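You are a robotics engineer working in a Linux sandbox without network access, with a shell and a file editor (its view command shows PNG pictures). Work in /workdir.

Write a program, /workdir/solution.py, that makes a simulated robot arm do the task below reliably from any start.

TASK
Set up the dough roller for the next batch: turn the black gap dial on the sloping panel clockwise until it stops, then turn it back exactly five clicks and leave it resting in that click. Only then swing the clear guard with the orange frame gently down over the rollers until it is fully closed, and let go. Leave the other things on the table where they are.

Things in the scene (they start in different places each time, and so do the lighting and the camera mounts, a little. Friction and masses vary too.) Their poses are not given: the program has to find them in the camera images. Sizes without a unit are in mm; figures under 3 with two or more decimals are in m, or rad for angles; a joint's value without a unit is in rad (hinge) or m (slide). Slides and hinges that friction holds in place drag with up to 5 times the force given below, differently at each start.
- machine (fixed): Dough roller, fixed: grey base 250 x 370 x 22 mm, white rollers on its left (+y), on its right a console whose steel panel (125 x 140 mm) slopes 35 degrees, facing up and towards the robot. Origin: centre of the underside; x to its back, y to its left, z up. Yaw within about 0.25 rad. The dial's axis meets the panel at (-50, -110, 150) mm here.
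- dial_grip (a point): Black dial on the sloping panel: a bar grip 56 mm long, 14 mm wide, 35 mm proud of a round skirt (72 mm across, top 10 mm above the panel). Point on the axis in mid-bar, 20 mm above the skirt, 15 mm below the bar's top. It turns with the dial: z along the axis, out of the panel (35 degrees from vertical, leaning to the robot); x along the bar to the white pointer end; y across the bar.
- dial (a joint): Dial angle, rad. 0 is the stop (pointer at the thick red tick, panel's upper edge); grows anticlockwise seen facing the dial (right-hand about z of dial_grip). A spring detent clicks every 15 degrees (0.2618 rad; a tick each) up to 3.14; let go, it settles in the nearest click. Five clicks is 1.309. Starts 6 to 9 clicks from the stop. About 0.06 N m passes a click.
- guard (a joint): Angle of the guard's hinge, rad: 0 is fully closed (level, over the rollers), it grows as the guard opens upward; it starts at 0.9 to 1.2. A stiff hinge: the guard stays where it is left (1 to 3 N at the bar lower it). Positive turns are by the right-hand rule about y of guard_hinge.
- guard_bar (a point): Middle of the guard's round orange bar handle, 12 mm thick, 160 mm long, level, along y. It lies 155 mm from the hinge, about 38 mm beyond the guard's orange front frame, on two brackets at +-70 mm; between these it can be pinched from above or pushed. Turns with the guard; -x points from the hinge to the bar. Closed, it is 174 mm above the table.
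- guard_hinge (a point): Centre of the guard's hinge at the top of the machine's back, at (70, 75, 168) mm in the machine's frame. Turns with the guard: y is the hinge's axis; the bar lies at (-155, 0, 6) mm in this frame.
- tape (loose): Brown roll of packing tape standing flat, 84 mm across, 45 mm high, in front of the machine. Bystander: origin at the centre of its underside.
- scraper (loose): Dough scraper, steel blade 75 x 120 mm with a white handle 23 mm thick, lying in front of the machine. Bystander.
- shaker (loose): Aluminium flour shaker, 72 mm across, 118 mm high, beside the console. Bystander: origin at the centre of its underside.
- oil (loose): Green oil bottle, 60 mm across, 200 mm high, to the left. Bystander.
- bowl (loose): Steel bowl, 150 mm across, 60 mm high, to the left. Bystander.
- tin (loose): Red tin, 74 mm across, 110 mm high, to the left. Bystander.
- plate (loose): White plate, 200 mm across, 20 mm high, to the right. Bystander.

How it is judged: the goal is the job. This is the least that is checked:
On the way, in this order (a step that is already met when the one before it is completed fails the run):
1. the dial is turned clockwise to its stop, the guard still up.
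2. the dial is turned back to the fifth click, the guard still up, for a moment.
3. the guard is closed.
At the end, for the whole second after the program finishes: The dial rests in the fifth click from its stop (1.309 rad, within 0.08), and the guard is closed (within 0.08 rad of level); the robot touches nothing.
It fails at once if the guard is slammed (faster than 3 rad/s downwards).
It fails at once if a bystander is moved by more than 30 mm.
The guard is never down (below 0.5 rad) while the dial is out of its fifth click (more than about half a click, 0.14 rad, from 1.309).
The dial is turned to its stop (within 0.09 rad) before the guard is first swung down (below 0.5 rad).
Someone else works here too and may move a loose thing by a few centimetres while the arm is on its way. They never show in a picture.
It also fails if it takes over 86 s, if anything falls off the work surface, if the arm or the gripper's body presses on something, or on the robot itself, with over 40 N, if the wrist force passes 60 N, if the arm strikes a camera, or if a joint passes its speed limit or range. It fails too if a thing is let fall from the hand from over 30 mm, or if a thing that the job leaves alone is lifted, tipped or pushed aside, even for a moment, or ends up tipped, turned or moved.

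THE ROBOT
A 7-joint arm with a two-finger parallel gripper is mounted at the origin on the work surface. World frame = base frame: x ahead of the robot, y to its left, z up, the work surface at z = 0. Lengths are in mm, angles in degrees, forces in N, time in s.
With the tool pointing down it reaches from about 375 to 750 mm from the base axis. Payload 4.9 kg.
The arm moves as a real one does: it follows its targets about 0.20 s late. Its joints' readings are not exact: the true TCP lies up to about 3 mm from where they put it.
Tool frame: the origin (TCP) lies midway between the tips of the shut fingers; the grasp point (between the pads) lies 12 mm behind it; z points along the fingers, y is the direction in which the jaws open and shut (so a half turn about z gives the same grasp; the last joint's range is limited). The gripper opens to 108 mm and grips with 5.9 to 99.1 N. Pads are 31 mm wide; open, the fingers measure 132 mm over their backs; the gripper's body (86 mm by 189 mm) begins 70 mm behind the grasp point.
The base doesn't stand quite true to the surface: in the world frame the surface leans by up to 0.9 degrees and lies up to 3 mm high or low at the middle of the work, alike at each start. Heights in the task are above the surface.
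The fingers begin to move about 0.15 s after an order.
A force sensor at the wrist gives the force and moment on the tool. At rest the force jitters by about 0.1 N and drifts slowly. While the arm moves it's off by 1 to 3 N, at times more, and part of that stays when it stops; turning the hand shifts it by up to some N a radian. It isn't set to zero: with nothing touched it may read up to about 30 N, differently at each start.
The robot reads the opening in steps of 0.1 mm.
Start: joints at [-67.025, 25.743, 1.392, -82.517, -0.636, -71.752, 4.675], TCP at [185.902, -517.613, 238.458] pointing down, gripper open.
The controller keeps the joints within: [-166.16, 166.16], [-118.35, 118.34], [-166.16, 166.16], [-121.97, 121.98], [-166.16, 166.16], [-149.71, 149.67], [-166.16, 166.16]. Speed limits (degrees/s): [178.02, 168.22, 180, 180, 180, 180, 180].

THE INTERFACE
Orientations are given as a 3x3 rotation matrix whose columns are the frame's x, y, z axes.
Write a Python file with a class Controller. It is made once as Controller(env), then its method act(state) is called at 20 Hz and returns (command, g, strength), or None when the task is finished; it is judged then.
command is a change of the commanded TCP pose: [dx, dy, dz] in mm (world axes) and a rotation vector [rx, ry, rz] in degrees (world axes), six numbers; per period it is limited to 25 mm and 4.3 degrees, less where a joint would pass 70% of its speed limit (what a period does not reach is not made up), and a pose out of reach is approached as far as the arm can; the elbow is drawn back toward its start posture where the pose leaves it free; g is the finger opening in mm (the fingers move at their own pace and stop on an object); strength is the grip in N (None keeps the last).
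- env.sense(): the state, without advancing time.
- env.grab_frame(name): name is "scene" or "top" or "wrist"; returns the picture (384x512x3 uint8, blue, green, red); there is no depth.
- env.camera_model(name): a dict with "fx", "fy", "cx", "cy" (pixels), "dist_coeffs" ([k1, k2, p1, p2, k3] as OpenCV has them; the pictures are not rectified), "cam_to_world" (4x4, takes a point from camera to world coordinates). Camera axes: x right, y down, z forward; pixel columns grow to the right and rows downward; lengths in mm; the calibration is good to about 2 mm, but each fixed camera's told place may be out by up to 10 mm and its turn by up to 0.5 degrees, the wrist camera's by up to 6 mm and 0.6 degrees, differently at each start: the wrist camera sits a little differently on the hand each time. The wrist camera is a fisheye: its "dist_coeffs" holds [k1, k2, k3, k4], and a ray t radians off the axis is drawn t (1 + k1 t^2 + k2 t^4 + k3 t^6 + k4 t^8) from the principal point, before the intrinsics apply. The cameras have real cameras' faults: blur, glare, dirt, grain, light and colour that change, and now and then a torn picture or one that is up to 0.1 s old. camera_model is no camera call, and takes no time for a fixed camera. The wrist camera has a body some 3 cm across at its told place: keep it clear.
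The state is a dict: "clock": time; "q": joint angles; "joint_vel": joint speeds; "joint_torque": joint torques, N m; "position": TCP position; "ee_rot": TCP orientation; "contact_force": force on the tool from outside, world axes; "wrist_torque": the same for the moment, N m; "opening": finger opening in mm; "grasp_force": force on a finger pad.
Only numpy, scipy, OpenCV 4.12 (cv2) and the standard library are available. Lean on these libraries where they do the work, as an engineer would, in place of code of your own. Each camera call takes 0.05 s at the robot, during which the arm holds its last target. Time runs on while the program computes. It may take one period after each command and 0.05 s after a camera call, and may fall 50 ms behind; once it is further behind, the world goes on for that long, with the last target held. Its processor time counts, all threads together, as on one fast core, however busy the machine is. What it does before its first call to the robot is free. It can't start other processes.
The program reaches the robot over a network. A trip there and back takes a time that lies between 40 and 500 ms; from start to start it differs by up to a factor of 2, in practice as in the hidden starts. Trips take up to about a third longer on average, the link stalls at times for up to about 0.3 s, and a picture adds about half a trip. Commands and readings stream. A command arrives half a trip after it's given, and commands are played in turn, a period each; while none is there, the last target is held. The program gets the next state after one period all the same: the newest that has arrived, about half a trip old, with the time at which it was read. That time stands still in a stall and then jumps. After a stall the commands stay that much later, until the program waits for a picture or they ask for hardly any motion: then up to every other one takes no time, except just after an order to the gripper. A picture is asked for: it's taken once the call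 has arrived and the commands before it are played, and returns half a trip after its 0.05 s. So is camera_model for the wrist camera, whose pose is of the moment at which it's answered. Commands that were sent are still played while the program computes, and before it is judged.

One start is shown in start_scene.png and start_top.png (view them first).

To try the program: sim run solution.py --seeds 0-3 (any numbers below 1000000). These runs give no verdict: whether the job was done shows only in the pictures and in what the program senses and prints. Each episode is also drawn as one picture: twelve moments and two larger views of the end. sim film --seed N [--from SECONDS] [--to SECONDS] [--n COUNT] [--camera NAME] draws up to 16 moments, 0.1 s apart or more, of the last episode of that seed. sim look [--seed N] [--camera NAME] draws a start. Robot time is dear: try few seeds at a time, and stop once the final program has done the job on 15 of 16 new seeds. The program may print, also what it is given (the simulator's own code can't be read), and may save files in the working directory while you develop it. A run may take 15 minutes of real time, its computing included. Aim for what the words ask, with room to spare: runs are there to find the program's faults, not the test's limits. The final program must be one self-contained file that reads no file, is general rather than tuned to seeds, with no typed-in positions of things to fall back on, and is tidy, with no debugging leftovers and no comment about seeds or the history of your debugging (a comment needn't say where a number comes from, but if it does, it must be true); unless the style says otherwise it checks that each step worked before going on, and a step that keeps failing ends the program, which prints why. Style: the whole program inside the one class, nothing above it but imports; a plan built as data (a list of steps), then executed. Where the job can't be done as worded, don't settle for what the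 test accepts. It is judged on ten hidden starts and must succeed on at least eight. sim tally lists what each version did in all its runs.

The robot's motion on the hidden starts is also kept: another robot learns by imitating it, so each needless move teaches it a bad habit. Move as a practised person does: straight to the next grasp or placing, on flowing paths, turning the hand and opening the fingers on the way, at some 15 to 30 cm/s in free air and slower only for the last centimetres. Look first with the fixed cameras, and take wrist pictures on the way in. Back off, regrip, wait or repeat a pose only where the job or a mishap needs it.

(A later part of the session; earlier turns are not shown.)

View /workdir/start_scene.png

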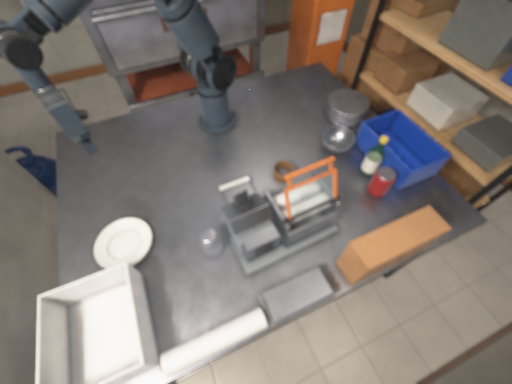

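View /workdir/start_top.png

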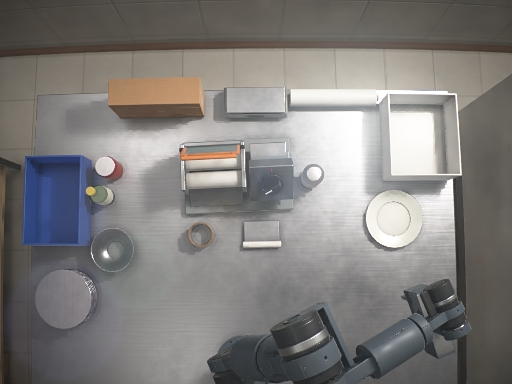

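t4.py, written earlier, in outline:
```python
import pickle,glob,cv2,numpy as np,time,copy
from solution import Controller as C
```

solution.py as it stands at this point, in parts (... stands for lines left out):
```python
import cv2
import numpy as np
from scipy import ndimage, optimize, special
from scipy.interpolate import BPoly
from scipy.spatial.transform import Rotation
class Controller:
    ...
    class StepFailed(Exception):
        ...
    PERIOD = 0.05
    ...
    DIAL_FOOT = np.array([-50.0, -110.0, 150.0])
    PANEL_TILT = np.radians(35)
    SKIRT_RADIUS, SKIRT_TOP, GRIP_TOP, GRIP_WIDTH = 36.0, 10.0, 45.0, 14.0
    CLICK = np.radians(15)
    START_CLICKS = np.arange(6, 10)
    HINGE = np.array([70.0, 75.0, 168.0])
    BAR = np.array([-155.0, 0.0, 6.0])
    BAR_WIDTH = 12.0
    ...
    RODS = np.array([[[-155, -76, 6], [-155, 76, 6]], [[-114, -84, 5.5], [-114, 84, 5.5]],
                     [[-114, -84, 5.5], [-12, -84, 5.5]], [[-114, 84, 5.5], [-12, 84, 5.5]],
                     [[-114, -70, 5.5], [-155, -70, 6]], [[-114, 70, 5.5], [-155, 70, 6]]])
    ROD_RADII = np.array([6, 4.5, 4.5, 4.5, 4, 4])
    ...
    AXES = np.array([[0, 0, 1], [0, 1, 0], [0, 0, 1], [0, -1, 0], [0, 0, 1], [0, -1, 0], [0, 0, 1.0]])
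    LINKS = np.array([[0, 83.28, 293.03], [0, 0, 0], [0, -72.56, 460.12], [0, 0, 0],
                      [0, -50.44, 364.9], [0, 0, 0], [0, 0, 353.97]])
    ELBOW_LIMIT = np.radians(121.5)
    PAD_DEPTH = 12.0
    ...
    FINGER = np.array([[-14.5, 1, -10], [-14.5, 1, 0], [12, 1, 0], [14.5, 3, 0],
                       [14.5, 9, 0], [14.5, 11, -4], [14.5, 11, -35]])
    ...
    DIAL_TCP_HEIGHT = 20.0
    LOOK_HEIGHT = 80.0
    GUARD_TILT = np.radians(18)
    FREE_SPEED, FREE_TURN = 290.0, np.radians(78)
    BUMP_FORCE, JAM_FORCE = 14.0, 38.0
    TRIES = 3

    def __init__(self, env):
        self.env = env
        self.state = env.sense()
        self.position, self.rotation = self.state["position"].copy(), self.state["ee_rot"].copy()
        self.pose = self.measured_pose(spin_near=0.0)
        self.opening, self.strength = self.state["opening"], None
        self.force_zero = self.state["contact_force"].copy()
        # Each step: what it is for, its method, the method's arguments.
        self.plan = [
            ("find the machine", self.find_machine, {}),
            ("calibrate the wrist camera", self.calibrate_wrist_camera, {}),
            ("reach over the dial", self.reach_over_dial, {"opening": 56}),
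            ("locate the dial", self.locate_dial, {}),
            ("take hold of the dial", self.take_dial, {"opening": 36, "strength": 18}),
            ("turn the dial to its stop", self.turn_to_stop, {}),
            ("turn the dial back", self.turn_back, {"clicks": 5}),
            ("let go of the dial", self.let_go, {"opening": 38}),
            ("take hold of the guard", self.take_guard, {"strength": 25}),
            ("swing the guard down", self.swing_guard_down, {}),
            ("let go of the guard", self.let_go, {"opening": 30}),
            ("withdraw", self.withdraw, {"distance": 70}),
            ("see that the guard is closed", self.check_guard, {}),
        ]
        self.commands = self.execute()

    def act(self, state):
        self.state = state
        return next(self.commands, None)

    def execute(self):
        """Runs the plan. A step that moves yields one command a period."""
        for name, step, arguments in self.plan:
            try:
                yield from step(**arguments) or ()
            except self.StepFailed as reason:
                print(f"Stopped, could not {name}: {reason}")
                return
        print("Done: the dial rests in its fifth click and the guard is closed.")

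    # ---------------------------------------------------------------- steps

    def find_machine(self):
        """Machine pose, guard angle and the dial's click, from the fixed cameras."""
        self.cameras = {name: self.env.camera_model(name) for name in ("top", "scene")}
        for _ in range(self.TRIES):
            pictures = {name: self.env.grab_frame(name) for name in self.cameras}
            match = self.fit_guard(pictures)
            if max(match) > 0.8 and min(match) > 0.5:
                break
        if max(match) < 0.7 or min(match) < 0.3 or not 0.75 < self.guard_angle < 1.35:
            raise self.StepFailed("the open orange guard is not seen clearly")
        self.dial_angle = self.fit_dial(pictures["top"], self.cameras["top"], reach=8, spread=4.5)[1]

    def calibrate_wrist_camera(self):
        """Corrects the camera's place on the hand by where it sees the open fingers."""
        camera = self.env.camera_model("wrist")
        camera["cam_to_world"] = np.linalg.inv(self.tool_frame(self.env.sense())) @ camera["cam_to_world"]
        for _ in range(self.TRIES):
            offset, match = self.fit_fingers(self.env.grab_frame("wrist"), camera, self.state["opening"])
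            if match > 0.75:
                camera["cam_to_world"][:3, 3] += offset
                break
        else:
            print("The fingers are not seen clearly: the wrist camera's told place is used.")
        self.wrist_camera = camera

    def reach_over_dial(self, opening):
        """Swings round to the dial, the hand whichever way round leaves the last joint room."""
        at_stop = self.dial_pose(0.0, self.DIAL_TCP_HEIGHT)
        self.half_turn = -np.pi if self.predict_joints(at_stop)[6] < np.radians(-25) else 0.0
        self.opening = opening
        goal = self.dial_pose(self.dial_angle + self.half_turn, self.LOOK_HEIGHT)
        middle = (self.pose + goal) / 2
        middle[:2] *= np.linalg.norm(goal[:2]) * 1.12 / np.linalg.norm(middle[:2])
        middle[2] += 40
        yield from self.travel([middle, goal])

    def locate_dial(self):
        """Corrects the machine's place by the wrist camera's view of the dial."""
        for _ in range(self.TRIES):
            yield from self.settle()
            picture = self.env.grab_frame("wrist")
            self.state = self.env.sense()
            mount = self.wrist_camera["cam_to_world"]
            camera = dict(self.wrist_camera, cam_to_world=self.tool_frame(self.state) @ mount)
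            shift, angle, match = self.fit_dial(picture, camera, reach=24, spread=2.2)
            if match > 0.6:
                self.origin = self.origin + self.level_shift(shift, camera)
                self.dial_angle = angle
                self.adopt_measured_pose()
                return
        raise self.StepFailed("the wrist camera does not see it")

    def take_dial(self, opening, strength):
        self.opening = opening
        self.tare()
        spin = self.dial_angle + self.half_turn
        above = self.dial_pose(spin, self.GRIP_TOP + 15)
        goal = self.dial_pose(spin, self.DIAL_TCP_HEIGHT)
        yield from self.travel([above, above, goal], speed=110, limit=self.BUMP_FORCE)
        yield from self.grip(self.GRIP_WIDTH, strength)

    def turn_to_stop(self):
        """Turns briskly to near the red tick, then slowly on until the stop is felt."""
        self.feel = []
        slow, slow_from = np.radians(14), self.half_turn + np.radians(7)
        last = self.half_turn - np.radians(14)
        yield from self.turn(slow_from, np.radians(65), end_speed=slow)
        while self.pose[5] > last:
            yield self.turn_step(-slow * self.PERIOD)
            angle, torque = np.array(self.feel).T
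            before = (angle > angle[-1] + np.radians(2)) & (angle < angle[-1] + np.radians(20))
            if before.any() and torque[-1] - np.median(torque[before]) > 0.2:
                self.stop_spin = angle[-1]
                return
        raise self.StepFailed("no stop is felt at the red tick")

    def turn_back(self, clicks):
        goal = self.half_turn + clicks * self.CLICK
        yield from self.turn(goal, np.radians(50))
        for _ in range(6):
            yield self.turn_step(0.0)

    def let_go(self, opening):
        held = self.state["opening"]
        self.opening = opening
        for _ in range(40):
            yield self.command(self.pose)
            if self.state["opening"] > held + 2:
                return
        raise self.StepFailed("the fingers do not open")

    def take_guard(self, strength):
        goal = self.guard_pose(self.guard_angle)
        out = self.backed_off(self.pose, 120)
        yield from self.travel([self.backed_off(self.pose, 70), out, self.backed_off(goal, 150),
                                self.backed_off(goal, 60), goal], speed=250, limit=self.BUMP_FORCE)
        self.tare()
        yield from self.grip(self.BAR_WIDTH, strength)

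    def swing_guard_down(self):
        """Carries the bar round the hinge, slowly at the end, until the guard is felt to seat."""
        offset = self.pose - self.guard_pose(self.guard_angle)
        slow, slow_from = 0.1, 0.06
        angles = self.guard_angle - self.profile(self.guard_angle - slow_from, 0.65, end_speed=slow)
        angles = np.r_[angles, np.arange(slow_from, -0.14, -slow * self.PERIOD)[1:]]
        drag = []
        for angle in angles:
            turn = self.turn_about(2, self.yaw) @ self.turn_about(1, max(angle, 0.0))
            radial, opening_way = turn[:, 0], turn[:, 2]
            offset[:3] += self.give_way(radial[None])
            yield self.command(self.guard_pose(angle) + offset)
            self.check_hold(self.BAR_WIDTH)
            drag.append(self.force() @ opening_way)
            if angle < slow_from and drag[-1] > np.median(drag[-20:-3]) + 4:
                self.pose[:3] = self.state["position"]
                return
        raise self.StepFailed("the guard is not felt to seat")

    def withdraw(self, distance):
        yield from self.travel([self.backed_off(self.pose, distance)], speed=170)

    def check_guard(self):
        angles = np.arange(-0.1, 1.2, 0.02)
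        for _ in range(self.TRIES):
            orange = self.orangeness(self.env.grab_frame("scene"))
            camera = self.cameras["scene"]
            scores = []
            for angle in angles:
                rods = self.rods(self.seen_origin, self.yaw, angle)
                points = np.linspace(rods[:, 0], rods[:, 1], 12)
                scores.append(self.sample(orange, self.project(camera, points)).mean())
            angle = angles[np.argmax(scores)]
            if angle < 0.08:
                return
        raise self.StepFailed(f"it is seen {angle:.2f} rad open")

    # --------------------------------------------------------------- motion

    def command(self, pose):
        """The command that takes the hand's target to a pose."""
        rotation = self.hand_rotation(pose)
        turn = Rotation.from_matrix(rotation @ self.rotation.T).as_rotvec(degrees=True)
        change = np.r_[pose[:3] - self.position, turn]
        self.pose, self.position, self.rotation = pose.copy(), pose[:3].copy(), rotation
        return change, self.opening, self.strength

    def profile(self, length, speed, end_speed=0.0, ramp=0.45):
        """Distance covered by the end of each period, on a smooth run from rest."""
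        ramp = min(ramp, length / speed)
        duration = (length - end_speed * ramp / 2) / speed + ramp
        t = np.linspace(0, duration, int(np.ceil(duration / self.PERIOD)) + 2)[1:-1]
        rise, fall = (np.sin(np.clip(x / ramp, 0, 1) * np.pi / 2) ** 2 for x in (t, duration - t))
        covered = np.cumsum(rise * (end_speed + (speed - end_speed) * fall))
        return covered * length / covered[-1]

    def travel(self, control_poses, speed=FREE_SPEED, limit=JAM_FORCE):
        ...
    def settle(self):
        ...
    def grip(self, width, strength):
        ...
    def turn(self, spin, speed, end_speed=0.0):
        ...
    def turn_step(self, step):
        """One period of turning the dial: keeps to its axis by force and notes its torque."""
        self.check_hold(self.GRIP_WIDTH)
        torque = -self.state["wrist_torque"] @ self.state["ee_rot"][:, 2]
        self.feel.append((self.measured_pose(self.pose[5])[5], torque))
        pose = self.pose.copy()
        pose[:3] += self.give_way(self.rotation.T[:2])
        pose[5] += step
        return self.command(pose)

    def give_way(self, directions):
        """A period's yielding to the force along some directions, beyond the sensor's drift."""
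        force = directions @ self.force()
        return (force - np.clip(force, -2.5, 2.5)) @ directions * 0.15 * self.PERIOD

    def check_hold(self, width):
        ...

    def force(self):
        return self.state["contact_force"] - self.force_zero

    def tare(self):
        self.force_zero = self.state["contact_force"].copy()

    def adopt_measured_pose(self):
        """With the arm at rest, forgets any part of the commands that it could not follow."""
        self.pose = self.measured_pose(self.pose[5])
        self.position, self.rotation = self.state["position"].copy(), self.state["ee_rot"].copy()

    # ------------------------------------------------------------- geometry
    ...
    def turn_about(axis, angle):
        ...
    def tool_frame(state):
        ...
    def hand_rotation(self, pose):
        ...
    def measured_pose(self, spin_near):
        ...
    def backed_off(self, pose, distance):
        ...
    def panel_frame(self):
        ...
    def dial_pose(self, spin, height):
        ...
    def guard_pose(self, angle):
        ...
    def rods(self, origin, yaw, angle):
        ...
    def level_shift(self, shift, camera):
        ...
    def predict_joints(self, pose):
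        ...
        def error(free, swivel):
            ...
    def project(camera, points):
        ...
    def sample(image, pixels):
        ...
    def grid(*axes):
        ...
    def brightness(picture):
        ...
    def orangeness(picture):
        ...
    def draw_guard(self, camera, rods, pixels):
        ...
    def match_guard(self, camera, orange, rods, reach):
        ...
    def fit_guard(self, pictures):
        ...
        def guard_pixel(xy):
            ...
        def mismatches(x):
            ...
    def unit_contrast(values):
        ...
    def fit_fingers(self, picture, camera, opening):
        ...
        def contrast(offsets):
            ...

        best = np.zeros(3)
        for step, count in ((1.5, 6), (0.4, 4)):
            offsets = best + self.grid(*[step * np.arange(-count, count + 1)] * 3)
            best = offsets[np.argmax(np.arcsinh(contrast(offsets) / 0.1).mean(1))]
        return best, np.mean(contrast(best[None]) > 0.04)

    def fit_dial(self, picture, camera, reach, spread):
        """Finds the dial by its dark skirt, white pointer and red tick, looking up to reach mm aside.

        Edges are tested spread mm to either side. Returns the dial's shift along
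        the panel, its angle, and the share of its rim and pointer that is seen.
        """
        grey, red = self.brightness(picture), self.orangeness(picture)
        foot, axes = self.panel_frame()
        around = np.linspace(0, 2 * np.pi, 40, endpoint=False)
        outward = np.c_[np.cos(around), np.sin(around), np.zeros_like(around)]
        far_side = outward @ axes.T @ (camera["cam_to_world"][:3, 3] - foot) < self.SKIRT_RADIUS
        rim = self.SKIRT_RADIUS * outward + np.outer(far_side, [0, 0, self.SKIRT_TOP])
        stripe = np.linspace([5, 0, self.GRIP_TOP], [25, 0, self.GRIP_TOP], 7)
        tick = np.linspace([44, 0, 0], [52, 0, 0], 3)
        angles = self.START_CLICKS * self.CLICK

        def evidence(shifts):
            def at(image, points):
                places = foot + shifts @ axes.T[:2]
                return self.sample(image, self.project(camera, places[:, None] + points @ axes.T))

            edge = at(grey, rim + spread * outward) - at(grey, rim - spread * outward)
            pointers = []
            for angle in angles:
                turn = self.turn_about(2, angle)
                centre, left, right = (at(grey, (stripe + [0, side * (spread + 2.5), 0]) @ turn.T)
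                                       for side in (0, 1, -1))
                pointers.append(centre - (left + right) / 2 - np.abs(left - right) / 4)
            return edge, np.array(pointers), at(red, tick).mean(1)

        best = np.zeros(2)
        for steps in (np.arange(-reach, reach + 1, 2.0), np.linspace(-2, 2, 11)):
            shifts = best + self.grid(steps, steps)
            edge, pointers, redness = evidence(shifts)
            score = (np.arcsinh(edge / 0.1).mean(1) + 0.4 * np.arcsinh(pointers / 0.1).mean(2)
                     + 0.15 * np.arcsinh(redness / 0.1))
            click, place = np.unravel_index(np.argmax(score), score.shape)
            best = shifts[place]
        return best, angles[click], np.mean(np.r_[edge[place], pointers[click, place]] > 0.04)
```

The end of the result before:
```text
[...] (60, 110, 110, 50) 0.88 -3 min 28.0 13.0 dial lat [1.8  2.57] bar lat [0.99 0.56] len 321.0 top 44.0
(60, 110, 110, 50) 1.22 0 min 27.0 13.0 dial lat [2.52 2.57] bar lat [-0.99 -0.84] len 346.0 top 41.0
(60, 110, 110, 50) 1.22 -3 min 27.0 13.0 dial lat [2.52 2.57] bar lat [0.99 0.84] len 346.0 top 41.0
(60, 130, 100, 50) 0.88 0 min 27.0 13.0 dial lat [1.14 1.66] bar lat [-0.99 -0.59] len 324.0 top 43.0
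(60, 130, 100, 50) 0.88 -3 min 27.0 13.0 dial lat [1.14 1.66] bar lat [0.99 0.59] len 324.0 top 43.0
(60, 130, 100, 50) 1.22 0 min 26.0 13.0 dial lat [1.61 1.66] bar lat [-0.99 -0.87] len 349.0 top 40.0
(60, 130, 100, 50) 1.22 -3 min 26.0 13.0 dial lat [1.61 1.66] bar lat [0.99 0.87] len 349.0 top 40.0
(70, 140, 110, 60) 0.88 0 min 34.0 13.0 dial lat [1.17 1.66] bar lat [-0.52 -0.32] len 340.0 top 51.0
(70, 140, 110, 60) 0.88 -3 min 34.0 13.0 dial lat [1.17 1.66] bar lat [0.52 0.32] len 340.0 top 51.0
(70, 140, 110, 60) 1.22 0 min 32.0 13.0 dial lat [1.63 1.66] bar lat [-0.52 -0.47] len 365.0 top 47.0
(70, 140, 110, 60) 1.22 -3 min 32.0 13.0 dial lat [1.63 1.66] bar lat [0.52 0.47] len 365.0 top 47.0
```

```bash
cd /workdir; python3 - <<'E'
s=open('solution.py').read()
def between(a,b,new):
    global s
    i=s.index(a);j=s.index(b,i);s=s[:i]+new+s[j:]
def rep(a,b):
    global s
    assert s.count(a)==1,a;s=s.replace(a,b)
between("    def __init__(self, env):","    def act(",'''    def __init__(self, env):
        self.env = env
        self.state = self.earlier_state = env.sense()
        self.adopt_measured_pose(spin_near=0.0)
        self.tare()
        self.opening, self.strength = self.state["opening"], None
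        # Each stage: its aim, its steps, and the steps that make ready for another try at it.
        self.plan = [
            ("find the machine",
             [(self.find_machine, {}),
              (self.calibrate_wrist_camera, {})],
             []),
            ("reach the dial",
             [(self.reach_over_dial, {"opening": 56})],
             None),
            ("set the dial",
             [(self.locate_dial, {}),
              (self.take_dial, {"opening": 36, "strength": 12}),
              (self.turn_to_stop, {}),
              (self.turn_back, {"clicks": 5}),
              (self.let_go, {"opening": 38})],
             [(self.let_go, {"opening": 56}),
              (self.rise_over_dial, {})]),
            ("close the guard",
             [(self.take_guard, {"opening": 38, "strength": 16}),
              (self.swing_guard_down, {}),
              (self.let_go, {"opening": 30}),
              (self.withdraw, {"distance": 70}),
              (self.check_guard_closed, {})],
             [(self.let_go, {"opening": 30}),
              (self.withdraw, {"distance": 50}),
              (self.measure_guard, {})]),
        ]
        self.commands = self.execute()

''')
between("    def act(","    # ------","""    def act(self, state):
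        if state["clock"] > self.state["clock"]:
            self.earlier_state = self.state
        self.state = state
        return next(self.commands, None)

    def execute(self):
        \"\"\"Runs the plan. A step that moves yields one command a period.\"\"\"
        for aim, steps, recovery in self.plan:
            for attempt in range(1 if recovery is None else self.TRIES):
                try:
                    for step, arguments in recovery + steps if attempt else steps:
                        yield from step(**arguments) or ()
                    break
                except self.StepFailed as reason:
                    print(f"Try {attempt + 1} to {aim} failed: {reason}.")
            else:
                print(f"Stopped: could not {aim}.")
                return
        print("Done: the dial rests in its fifth click and the guard is closed.")

""")
between("    def find_machine","    def calibrate_wrist",'''    def find_machine(self):
        """Machine pose, guard angle and the dial's click, from the fixed cameras."""
        self.cameras = {name: self.env.camera_model(name) for name in ("top", "scene")}
        pictures = {name: self.env.grab_frame(name) for name in self.cameras}
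        match = self.fit_guard(pictures)
        if max(match) < 0.75 or min(match) < 0.35 or not 0.75 < self.guard_angle < 1.35:
            raise self.StepFailed("the open orange guard is not seen clearly")
        self.possible_clicks = self.START_CLICKS
        top = self.cameras["top"]
        shift, self.dial_angle, _ = self.fit_dial(pictures["top"], top, reach=6, spread=4.5)
        # From above, a guard opened wider looks much like a machine further back: the dial tells which.
        further_back = self.level_shift(shift, top) @ self.turn_about(2, self.yaw)[:, 0]
        self.guard_angle -= further_back / -self.BAR[0]

''')
between("    def reach_over_dial","    def locate_dial",'''    def reach_over_dial(self, opening):
        """Swings round to the dial, the hand whichever way round leaves the last joint room."""
        joints = self.predict_joints(self.dial_pose(0.0, self.DIAL_TCP_HEIGHT))
        self.half_turn = -np.pi if joints[6] < np.radians(-25) else 0.0
        self.opening = opening
        goal = self.dial_pose(self.dial_angle + self.half_turn, self.LOOK_HEIGHT)
        middle = (self.pose + goal) / 2
        middle[:2] *= np.linalg.norm(goal[:2]) * 1.12 / np.linalg.norm(middle[:2])
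        middle[2] += 40
        # Where the elbow has to swing aside at the end, braking earlier gives it time.
        yield from self.travel([middle, goal], brake=0.7 + 2.2 * max(0.0, -joints[2]))

    def rise_over_dial(self):
        yield from self.travel([self.dial_pose(self.pose[5], self.LOOK_HEIGHT)], speed=120, limit=np.inf)

''')
between("    def locate_dial","    def take_dial",'''    def locate_dial(self):
        """Corrects the machine's place by the wrist camera's view of the dial."""
        yield from self.settle()
        picture = self.env.grab_frame("wrist")
        self.state = self.env.sense()
        self.adopt_measured_pose(self.pose[5])
        mount = self.wrist_camera["cam_to_world"]
        camera = dict(self.wrist_camera, cam_to_world=self.tool_frame(self.state) @ mount)
        shift, angle, match = self.fit_dial(picture, camera, reach=24, spread=2.2)
        if match < 0.55:
            raise self.StepFailed("the wrist camera does not see the dial")
        self.origin = self.origin + self.level_shift(shift, camera)
        self.dial_angle = angle

''')
rep('''        self.tare()
        spin = self.dial''','''        self.tare()
        self.possible_clicks = np.arange(self.START_CLICKS[-1] + 1)
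        spin = self.dial''')
between("    def turn_to_stop","    def let_go",'''    def turn_to_stop(self):
        """Turns briskly to near the red tick, then slowly on until the stop is felt."""
        self.feel = []
        slow, slow_from = np.radians(12), self.half_turn + np.radians(7)
        if self.pose[5] > slow_from:
            yield from self.turn(slow_from, np.radians(65), end_speed=slow)
        while self.pose[5] > self.half_turn - np.radians(14):
            yield self.turn_step(-slow * self.PERIOD)
            spin, torque = np.array(self.feel).T
            just_before = torque[spin < spin[-1] + self.CLICK]
            if torque[-1] - np.median(just_before) > 0.2:
                self.stop_spin = spin[-1]
                return
        raise self.StepFailed("no stop is felt at the red tick")

    def turn_back(self, clicks):
        """Turns back from the stop, and checks by the detent's torque that the dial came along."""
        stop = self.stop_spin + self.click_offset(self.stop_spin)
        if abs(stop - self.half_turn) > self.CLICK / 2:
            raise self.StepFailed("the dial sticks short of the red tick")
        self.feel = []
        goal = stop + clicks * self.CLICK
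        yield from self.turn(goal, np.radians(50))
        for _ in range(30):
            yield self.turn_step(0.0)
            if abs(self.feel[-1][0] - goal) < np.radians(1):
                break
        spin = self.feel[-1][0]
        if max(abs(spin - goal), abs(self.click_offset(spin))) > self.CLICK / 3:
            raise self.StepFailed("the dial is not felt to be in its click")

    def click_offset(self, spin):
        """The turn from a spin to the nearest click, by the ripple in the torque last felt."""
        spins, torque = np.array(self.feel).T
        free = spins > self.stop_spin + self.CLICK / 3
        spins, torque = spins[free] - spin, torque[free]
        if len(spins) < 12:
            return 0.0
        phase = 2 * np.pi * spins / self.CLICK
        terms = np.c_[-np.sin(phase), np.cos(phase), np.vander(spins, 4)]
        weights = np.sqrt(np.abs(np.gradient(spins)))
        along, across = np.linalg.lstsq(terms * weights[:, None], torque * weights, rcond=None)[0][:2]
        return np.arctan2(across, along) * self.CLICK / (2 * np.pi)

''')
between("    def let_go","    # -------",'''    def let_go(self, opening):
        self.opening = opening
        for _ in range(40):
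            yield self.command(self.pose)
            if self.state["opening"] > self.GRIP_WIDTH + 4:
                return
        raise self.StepFailed("the fingers do not open")

    def take_guard(self, opening, strength):
        """One arch from where the hand is to astride the guard's bar, then pinches it."""
        self.opening = opening
        self.tare()
        goal = self.guard_pose(self.guard_angle)
        arch = [self.backed_off(self.pose, 70), self.backed_off(self.pose, 140),
                self.backed_off(goal, 110), self.backed_off(goal, 60), goal]
        yield from self.travel(arch, speed=250, brake=1.0, limit=self.BUMP_FORCE)
        self.tare()
        yield from self.grip(self.BAR_WIDTH, strength)

    def swing_guard_down(self):
        """Carries the bar round the hinge, slowly at the end, until the guard is felt to seat."""
        offset = self.pose - self.guard_pose(self.guard_angle)
        slow, slow_from = 0.12, min(0.04, self.guard_angle - 0.04)
        brisk = self.guard_angle - self.profile(self.guard_angle - slow_from, 0.7, end_speed=slow)
        drags, free_drag = [], None
        for angle in np.r_[brisk, np.arange(slow_from, -0.17, -slow * self.PERIOD)[1:]]:
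            radial, _, upward = (self.turn_about(2, self.yaw) @ self.turn_about(1, angle)).T
            offset[:3] += self.give_way(radial[None])
            yield self.command(self.guard_pose(angle) + offset)
            self.check_hold(self.BAR_WIDTH)
            drags.append(self.force() @ upward)
            if angle < slow_from and free_drag is None:
                # A pinch just firm enough for the hinge slips on the seated guard instead of pressing it.
                free_drag = max(0.0, np.median(drags[-6:]))
                self.strength = 5 + 0.7 * free_drag
            if free_drag is not None and drags[-1] > free_drag + 4:
                return

    def withdraw(self, distance):
        yield from self.travel([self.backed_off(self.pose, distance)], speed=170, limit=np.inf)

    def measure_guard(self):
        """The guard's angle as the scene camera, which the hand does not hide it from, sees it."""
        orange = self.orangeness(self.env.grab_frame("scene"))
        angles = np.arange(-0.1, 1.3, 0.01)
        rods = np.array([self.rods(self.seen_origin, self.yaw, angle) for angle in angles])
        points = np.linspace(rods[:, :, 0], rods[:, :, 1], 12)
        scores = self.sample(orange, self.project(self.cameras["scene"], points)).mean((0, 2))
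        self.guard_angle = angles[np.argmax(scores)]

    def check_guard_closed(self):
        for _ in range(self.TRIES):
            self.measure_guard()
            if self.guard_angle < 0.07:
                return
        raise self.StepFailed(f"the guard is seen {self.guard_angle:.2f} rad open")

''')
between("    def profile","    def grip",'''    def profile(self, length, speed, end_speed=0.0, start=0.45, brake=0.45):
        """Distance covered by the end of each period, on a smooth run from rest."""
        shrink = min(1.0, np.sqrt(2 * (length + 1e-6) / speed / (start + brake)))
        speed, start, brake = speed * shrink, start * shrink, brake * shrink
        duration = (length - end_speed * brake / 2) / speed + (start + brake) / 2
        t = np.arange(0.5, max(duration / self.PERIOD, 1)) * self.PERIOD
        rise, fall = np.sin(np.clip([t / start, (duration - t) / brake], 0.01, 1) * np.pi / 2) ** 2
        covered = np.cumsum(rise * (end_speed + (speed - end_speed) * fall))
        return covered * length / covered[-1]

    def travel(self, control_poses, speed=FREE_SPEED, brake=0.7, limit=JAM_FORCE):
        """Follows the Bezier curve from the present pose to the last control pose."""
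        path = BPoly(np.array([self.pose, *control_poses])[:, None], [0, 1])(np.linspace(0, 1, 120))
        turns = Rotation.from_matrix([self.hand_rotation(pose) for pose in path])
        times = np.maximum(np.linalg.norm(np.diff(path[:, :3], axis=0), axis=1) / speed,
                           (turns[1:] * turns[:-1].inv()).magnitude() / self.FREE_TURN)
        times = np.r_[0, np.cumsum(times + 1e-6)]
        for t in self.profile(times[-1], 1.0, start=0.55, brake=brake):
            yield self.command(np.array([np.interp(t, times, column) for column in path.T]))
            if np.linalg.norm(self.force()) > limit:
                raise self.StepFailed("the hand has run into something")

    def settle(self):
        """Waits until the hand is all but still, as it will be by the time a picture is taken."""
        for _ in range(40):
            yield self.command(self.pose)
            now, before = self.state, self.earlier_state
            moved = np.linalg.norm(now["position"] - before["position"])
            turned = Rotation.from_matrix(now["ee_rot"] @ before["ee_rot"].T).magnitude()
            if moved + 200 * turned <= 40 * (now["clock"] - before["clock"]):
                return
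        raise self.StepFailed("the arm does not come to rest")

''')
rep("self.give_way(self.rotation.T[:2])","self.give_way(np.eye(3))")
rep("* 0.15 * self.PERIOD","* 0.12 * self.PERIOD")
rep('''    def adopt_measured_pose(self):''','''    def adopt_measured_pose(self, spin_near):''')
rep('''self.pose = self.measured_pose(self.pose[5])
        self.position''','''self.pose = self.measured_pose(spin_near)
        self.position''')
rep("angles = self.START_CLICKS * self.CLICK","angles = self.possible_clicks * self.CLICK")
open('solution.py','w').write(s)

s=open('mkdev.py').read()
between("        def wrap","    def fit_dial",'''        def wrap(f):
            def g(**k):
                s.marks.append((f.__name__,len(s.log),s.state['clock'])); return f(**k)
            return g
        s.plan=[(n,[(wrap(f),a) for f,a in st],r) for n,st,r in s.plan]
    def click_offset(s,x):
        r=super().click_offset(x); print('click at %.1f offs %.1f'%(np.degrees(x-s.half_turn),np.degrees(r))); return r
    def measure_guard(s):
        super().measure_guard(); print('guard seen %.2f'%s.guard_angle)
    def swing_guard_down(s):
        s.g0=s.guard_angle; yield from super().swing_guard_down()
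        print('seat: TCP z over nominal %.1f strength %.1f'%(s.state['position'][2]-s.guard_pose(0)[2],s.strength))
''')
open('mkdev.py','w').write(s)
E
python3 mkdev.py; sim run dev.py --seeds 0-3; python3 show.py 4; python3 -c "
import cv2;a=cv2.imread('z.png');cv2.imwrite('z.png',a[:,:2000]);cv2.imwrite('z2.png',a[:,2000:])"
```

View /workdir/z.png

View /workdir/z2.png

```text
seed 0: ran (22.02 s, 0.19 s of it while the program computed)
  peaks (forces smoothed over 0.04 s; joint_speed as a share of its limit): {'wrist_N': 12.94, 'joint_speed': 0.47}
  printed:
    guard [660.  67.   0.] -0.234 1.148 [0.97 0.58]
    dial [ 4.4 -4. ] 9 0.98
    fingers [ 3.4 -1.5  4.1] 1.0
    dial [-2.   3.2] 9 0.96
    click at 1.8 offs 0.3
    click at 76.1 offs 0.5
    seat: TCP z over nominal -6.7 strength 7.5
    guard seen -0.04
    Done: the dial rests in its fifth click and the guard is closed.
    half 0.0 q7 -102.0 5.0 q4 -121.6 q3 -45.0 data/r_39743_18486.pkl
seed 1: ran (21.42 s, 0.17 s of it while the program computed)
  peaks (forces smoothed over 0.04 s; joint_speed as a share of its limit): {'wrist_N': 18.98, 'joint_speed': 0.31}
  printed:
    guard [644.  16.   0.] 0.066 0.918 [0.96 0.87]
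    dial [-1.6 -0.4] 9 0.96
    fingers [2.6 4.1 1.2] 1.0
    dial [  2.  -10.8] 9 0.91
    click at 0.7 offs 1.2
    click at 76.0 offs -0.6
    seat: TCP z over nominal -7.0 strength 10.2
    guard seen 0.02
    Done: the dial rests in its fifth click and the guard is closed.
    half -3.1 q7 5.0 122.0 q4 -118.3 q3 -19.0 data/r_39176_18271.pkl
seed 2: ran (21.85 s, 0.22 s of it while the program computed)
  peaks (forces smoothed over 0.04 s; joint_speed as a share of its limit): {'wrist_N': 18.51, 'joint_speed': 0.31}
  printed:
    guard [650.  62.   0.] 0.194 1.053 [0.97 0.91]
    dial [ 0.8 -2.4] 8 0.91
    fingers [ 4.5 -0.8  0.4] 1.0
    dial [0.4 0. ] 8 0.94
    click at 0.3 offs 0.5
    click at 75.2 offs -0.1
    seat: TCP z over nominal -6.7 strength 10.3
    guard seen -0.02
    Done: the dial rests in its fifth click and the guard is closed.
    half -3.1 q7 5.0 122.0 q4 -115.2 q3 -14.0 data/r_39311_18331.pkl
seed 3: ran (22.5 s, 0.21 s of it while the program computed)
  peaks (forces smoothed over 0.04 s; joint_speed as a share of its limit): {'wrist_N': 19.1, 'joint_speed': 0.38}
  printed:
    guard [622. -28.   0.] 0.041 0.952 [0.94 0.86]
    dial [ 0.  -2.4] 9 0.94
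    fingers [0.  0.  4.9] 1.0
    dial [-1.6  3.2] 9 0.94
    click at 0.8 offs -0.4
    click at 74.7 offs 1.5
    seat: TCP z over nominal -6.2 strength 8.3
    guard seen -0.01
    Done: the dial rests in its fifth click and the guard is closed.
    half -3.1 q7 -5.0 114.0 q4 -118.9 q3 -20.0 data/r_42167_18651.pkl
seed 0 drawn, picture: /workdir/pics/film_38_0.png
seed 1 drawn, picture: /workdir/pics/film_38_1.png
seed 2 drawn, picture: /workdir/pics/film_38_2.png
seed 3 drawn, picture: /workdir/pics/film_38_3.png
4 run
data/r_39176_18271.pkl [('find_machine', 0.0), ('calibrate_wris', 0.0), ('reach_over_dia', 0.0), ('locate_dial', 3.7), ('take_dial', 4.3), ('turn_to_stop', 6.0), ('turn_back', 9.4), ('let_go', 11.8), ('take_guard', 12.2), ('swing_guard_do', 14.9), ('let_go', 17.8), ('withdraw', 18.2), ('check_guard_cl', 19.2)]
data/r_39743_18486.pkl [('find_machine', 0.0), ('calibrate_wris', 0.0), ('reach_over_dia', 0.0), ('locate_dial', 4.5), ('take_dial', 4.9), ('turn_to_stop', 6.5), ('turn_back', 9.8), ('let_go', 12.1), ('take_guard', 12.5), ('swing_guard_do', 15.3), ('let_go', 18.4), ('withdraw', 18.9), ('check_guard_cl', 19.9)]
data/r_39311_18331.pkl [('find_machine', 0.0), ('calibrate_wris', 0.0), ('reach_over_dia', 0.0), ('locate_dial', 3.9), ('take_dial', 4.4), ('turn_to_stop', 6.1), ('turn_back', 9.2), ('let_go', 11.7), ('take_guard', 12.1), ('swing_guard_do', 15.0), ('let_go', 18.1), ('withdraw', 18.6), ('check_guard_cl', 19.6)]
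data/r_42167_18651.pkl [('find_machine', 0.0), ('calibrate_wris', 0.0), ('reach_over_dia', 0.0), ('locate_dial', 3.7), ('take_dial', 4.4), ('turn_to_stop', 6.2), ('turn_back', 9.6), ('let_go', 12.1), ('take_guard', 12.5), ('swing_guard_do', 15.3), ('let_go', 18.3), ('withdraw', 19.0), ('check_guard_cl', 20.0)]
```

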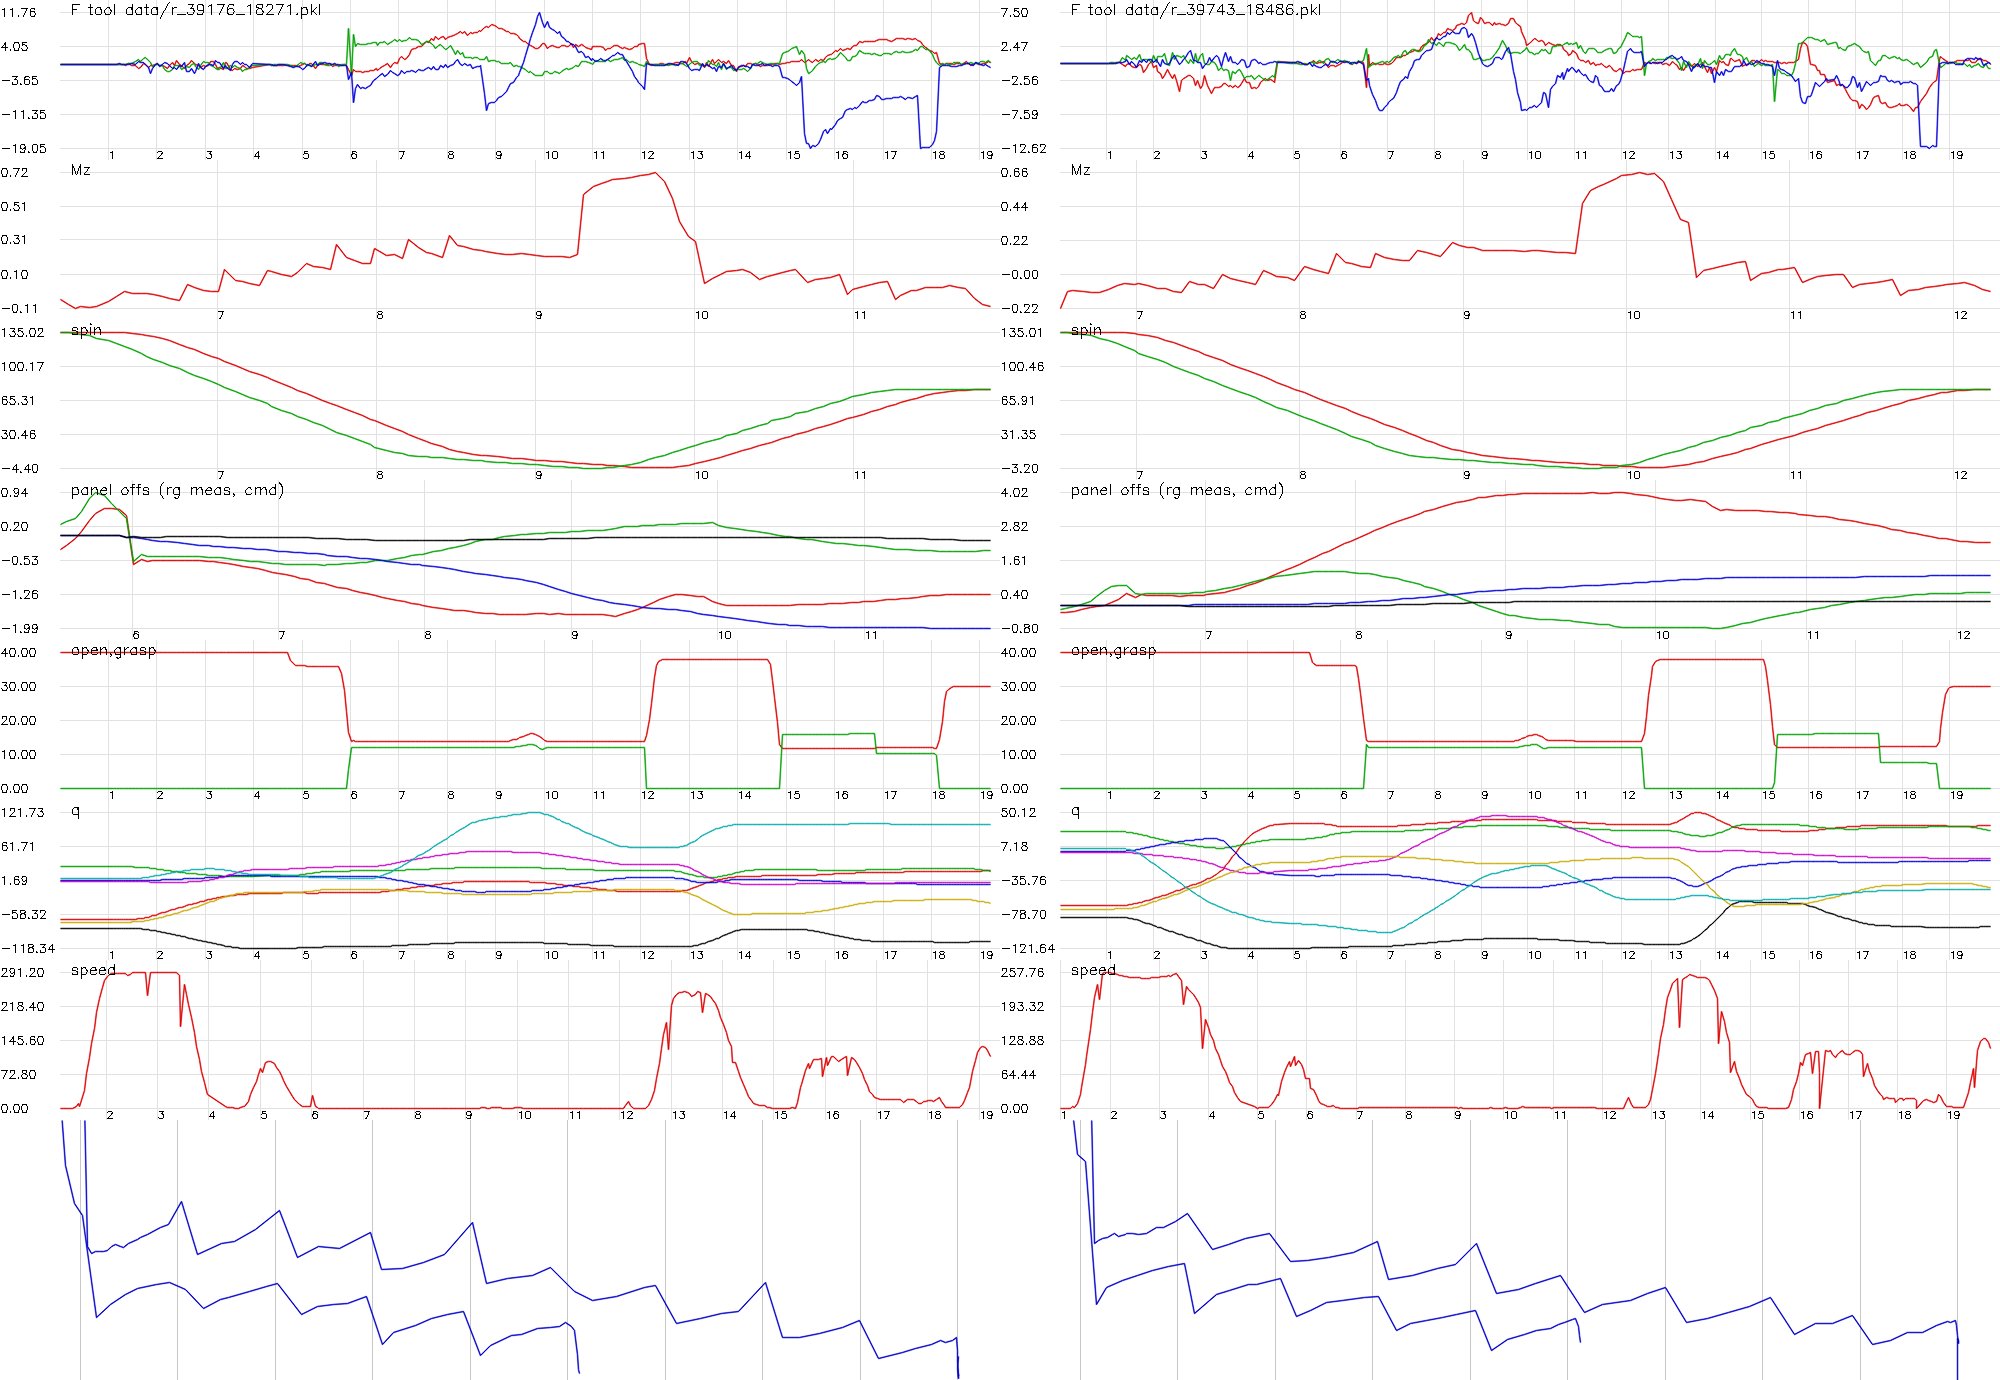

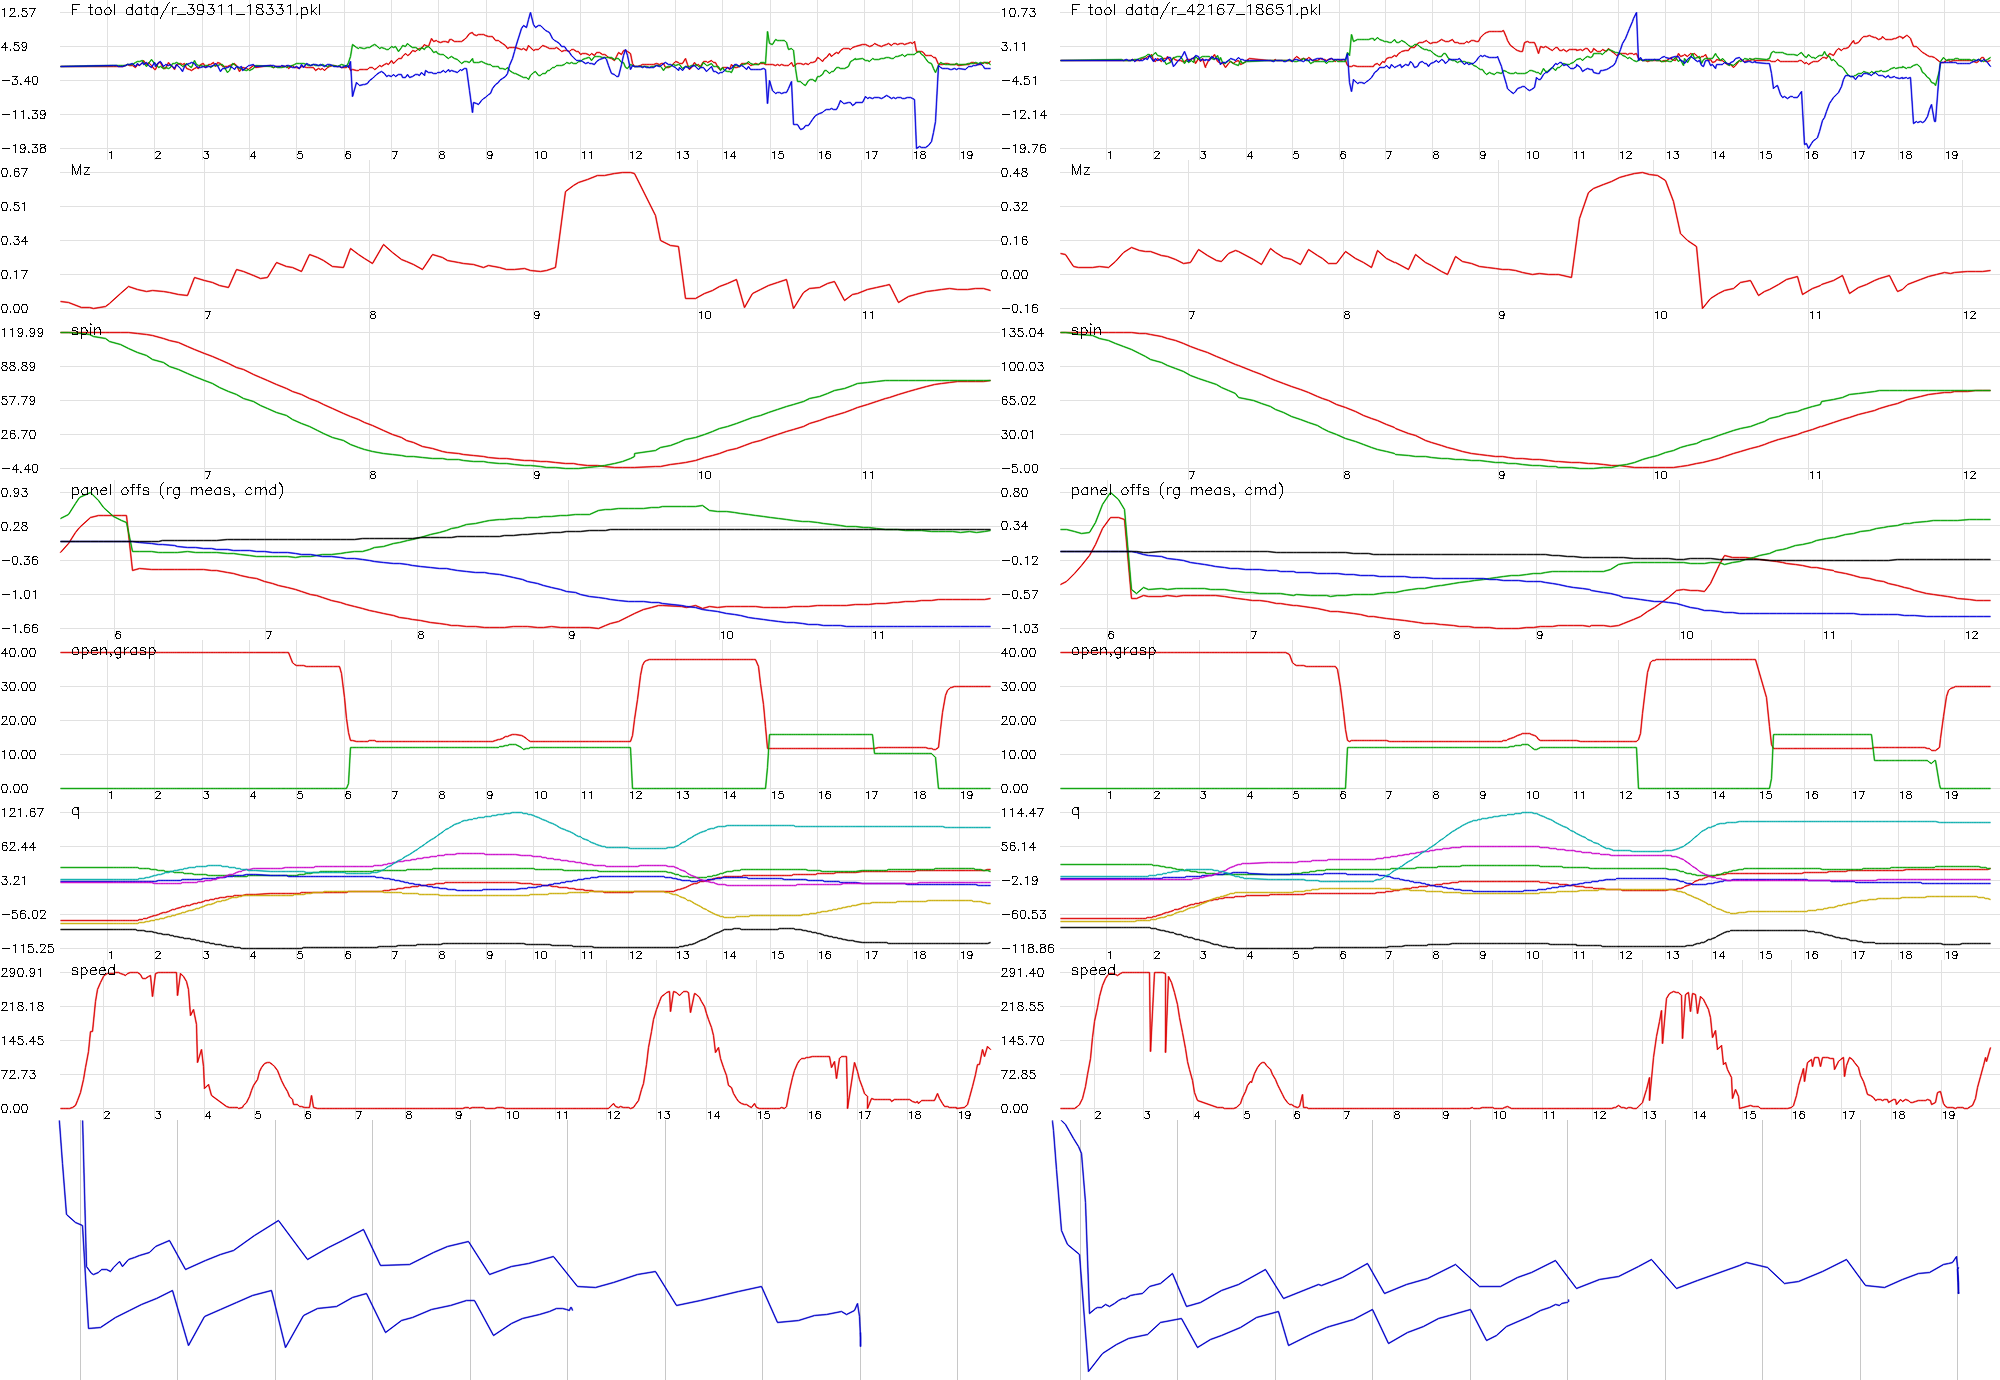

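```bash
cd /workdir; sed -i 's/min(0.04, self.guard_angle - 0.04)/min(0.025, self.guard_angle - 0.04)/' solution.py; python3 mkdev.py; for s in $(seq 8 27); do echo $s $(sim look --seed $s --camera top); done > looks.txt; OMP_NUM_THREADS=1 python3 - <<'E'
from t4 import *
D=[pickle.load(open(f,'rb')) for f in glob.glob('data/p0_x*')]
f=lambda im:C.unit_contrast(cv2.GaussianBlur(cv2.resize(im,(512,384)).astype(np.float32),(0,0),3).ravel())
F=np.array([f(d['top']) for d in D])
for l in open('looks.txt'):
    s,_,p=l.split();r=F@f(cv2.imread(p));c,m=mk(D[r.argmax()]);print(s,r.max().round(2),c.origin,round(c.yaw,2),round(c.guard_angle,2),np.round(m,2),np.degrees(c.predict_joints(c.dial_pose(0,20)))[[2,6]].round())
E
```

```text
8 0.98 [638.38  76.42   0.  ] 0.14 0.91 [0.95 0.91] [  5. -37.]
9 1.0 [664.8  -26.36   0.  ] -0.07 0.9 [0.93 0.81] [  5. -19.]
10 1.0 [669.03 -20.33   0.  ] -0.19 0.96 [0.95 0.78] [-3. 24.]
11 0.7 [609.12  15.09   0.  ] -0.24 1.03 [0.97 0.94] [-36. -22.]
12 1.0 [672.12 -18.47   0.  ] 0.09 0.9 [0.95 0.93] [  5. -48.]
13 1.0 [632.22  -8.16   0.  ] -0.07 1.21 [0.98 0.92] [ -3. -29.]
14 0.89 [637.62  24.19   0.  ] 0.23 0.94 [0.95 0.88] [  5. -62.]
15 1.0 [665.64  36.37   0.  ] 0.12 0.93 [0.94 0.93] [  5. -41.]
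16 1.0 [664.67  76.05   0.  ] -0.06 1.11 [0.97 0.93] [-11.   5.]
17 0.99 [653.18 -26.91   0.  ] 0.01 1.04 [0.96 0.78] [  5. -41.]
18 1.0 [631.57  45.47   0.  ] 0.04 1.02 [0.64 0.91] [  5. -26.]
19 1.0 [652.63 -40.     0.  ] 0.16 0.93 [0.96 0.94] [  5. -62.]
20 0.92 [629.63  -1.24   0.  ] 0.01 1.13 [0.98 0.93] [  5. -39.]
21 1.0 [634.89  32.13   0.  ] -0.25 0.96 [0.96 0.91] [-36. -11.]
22 0.9 [618.54  45.59   0.  ] 0.24 0.95 [0.95 0.89] [  5. -62.]
23 1.0 [666.08   7.05   0.  ] -0.11 1.14 [0.98 0.92] [-3.  1.]
24 1.0 [615.53 -26.73   0.  ] -0.15 1.16 [0.98 0.94] [-11. -28.]
25 1.0 [647.17 -49.99   0.  ] -0.24 1.02 [0.97 0.91] [-11.  -3.]
26 1.0 [633.42 -22.11   0.  ] 0.1 1.12 [0.92 0.93] [  5. -57.]
27 0.99 [664.75 -14.65   0.  ] -0.09 1.16 [0.97 0.8 ] [ 5. -4.]
```

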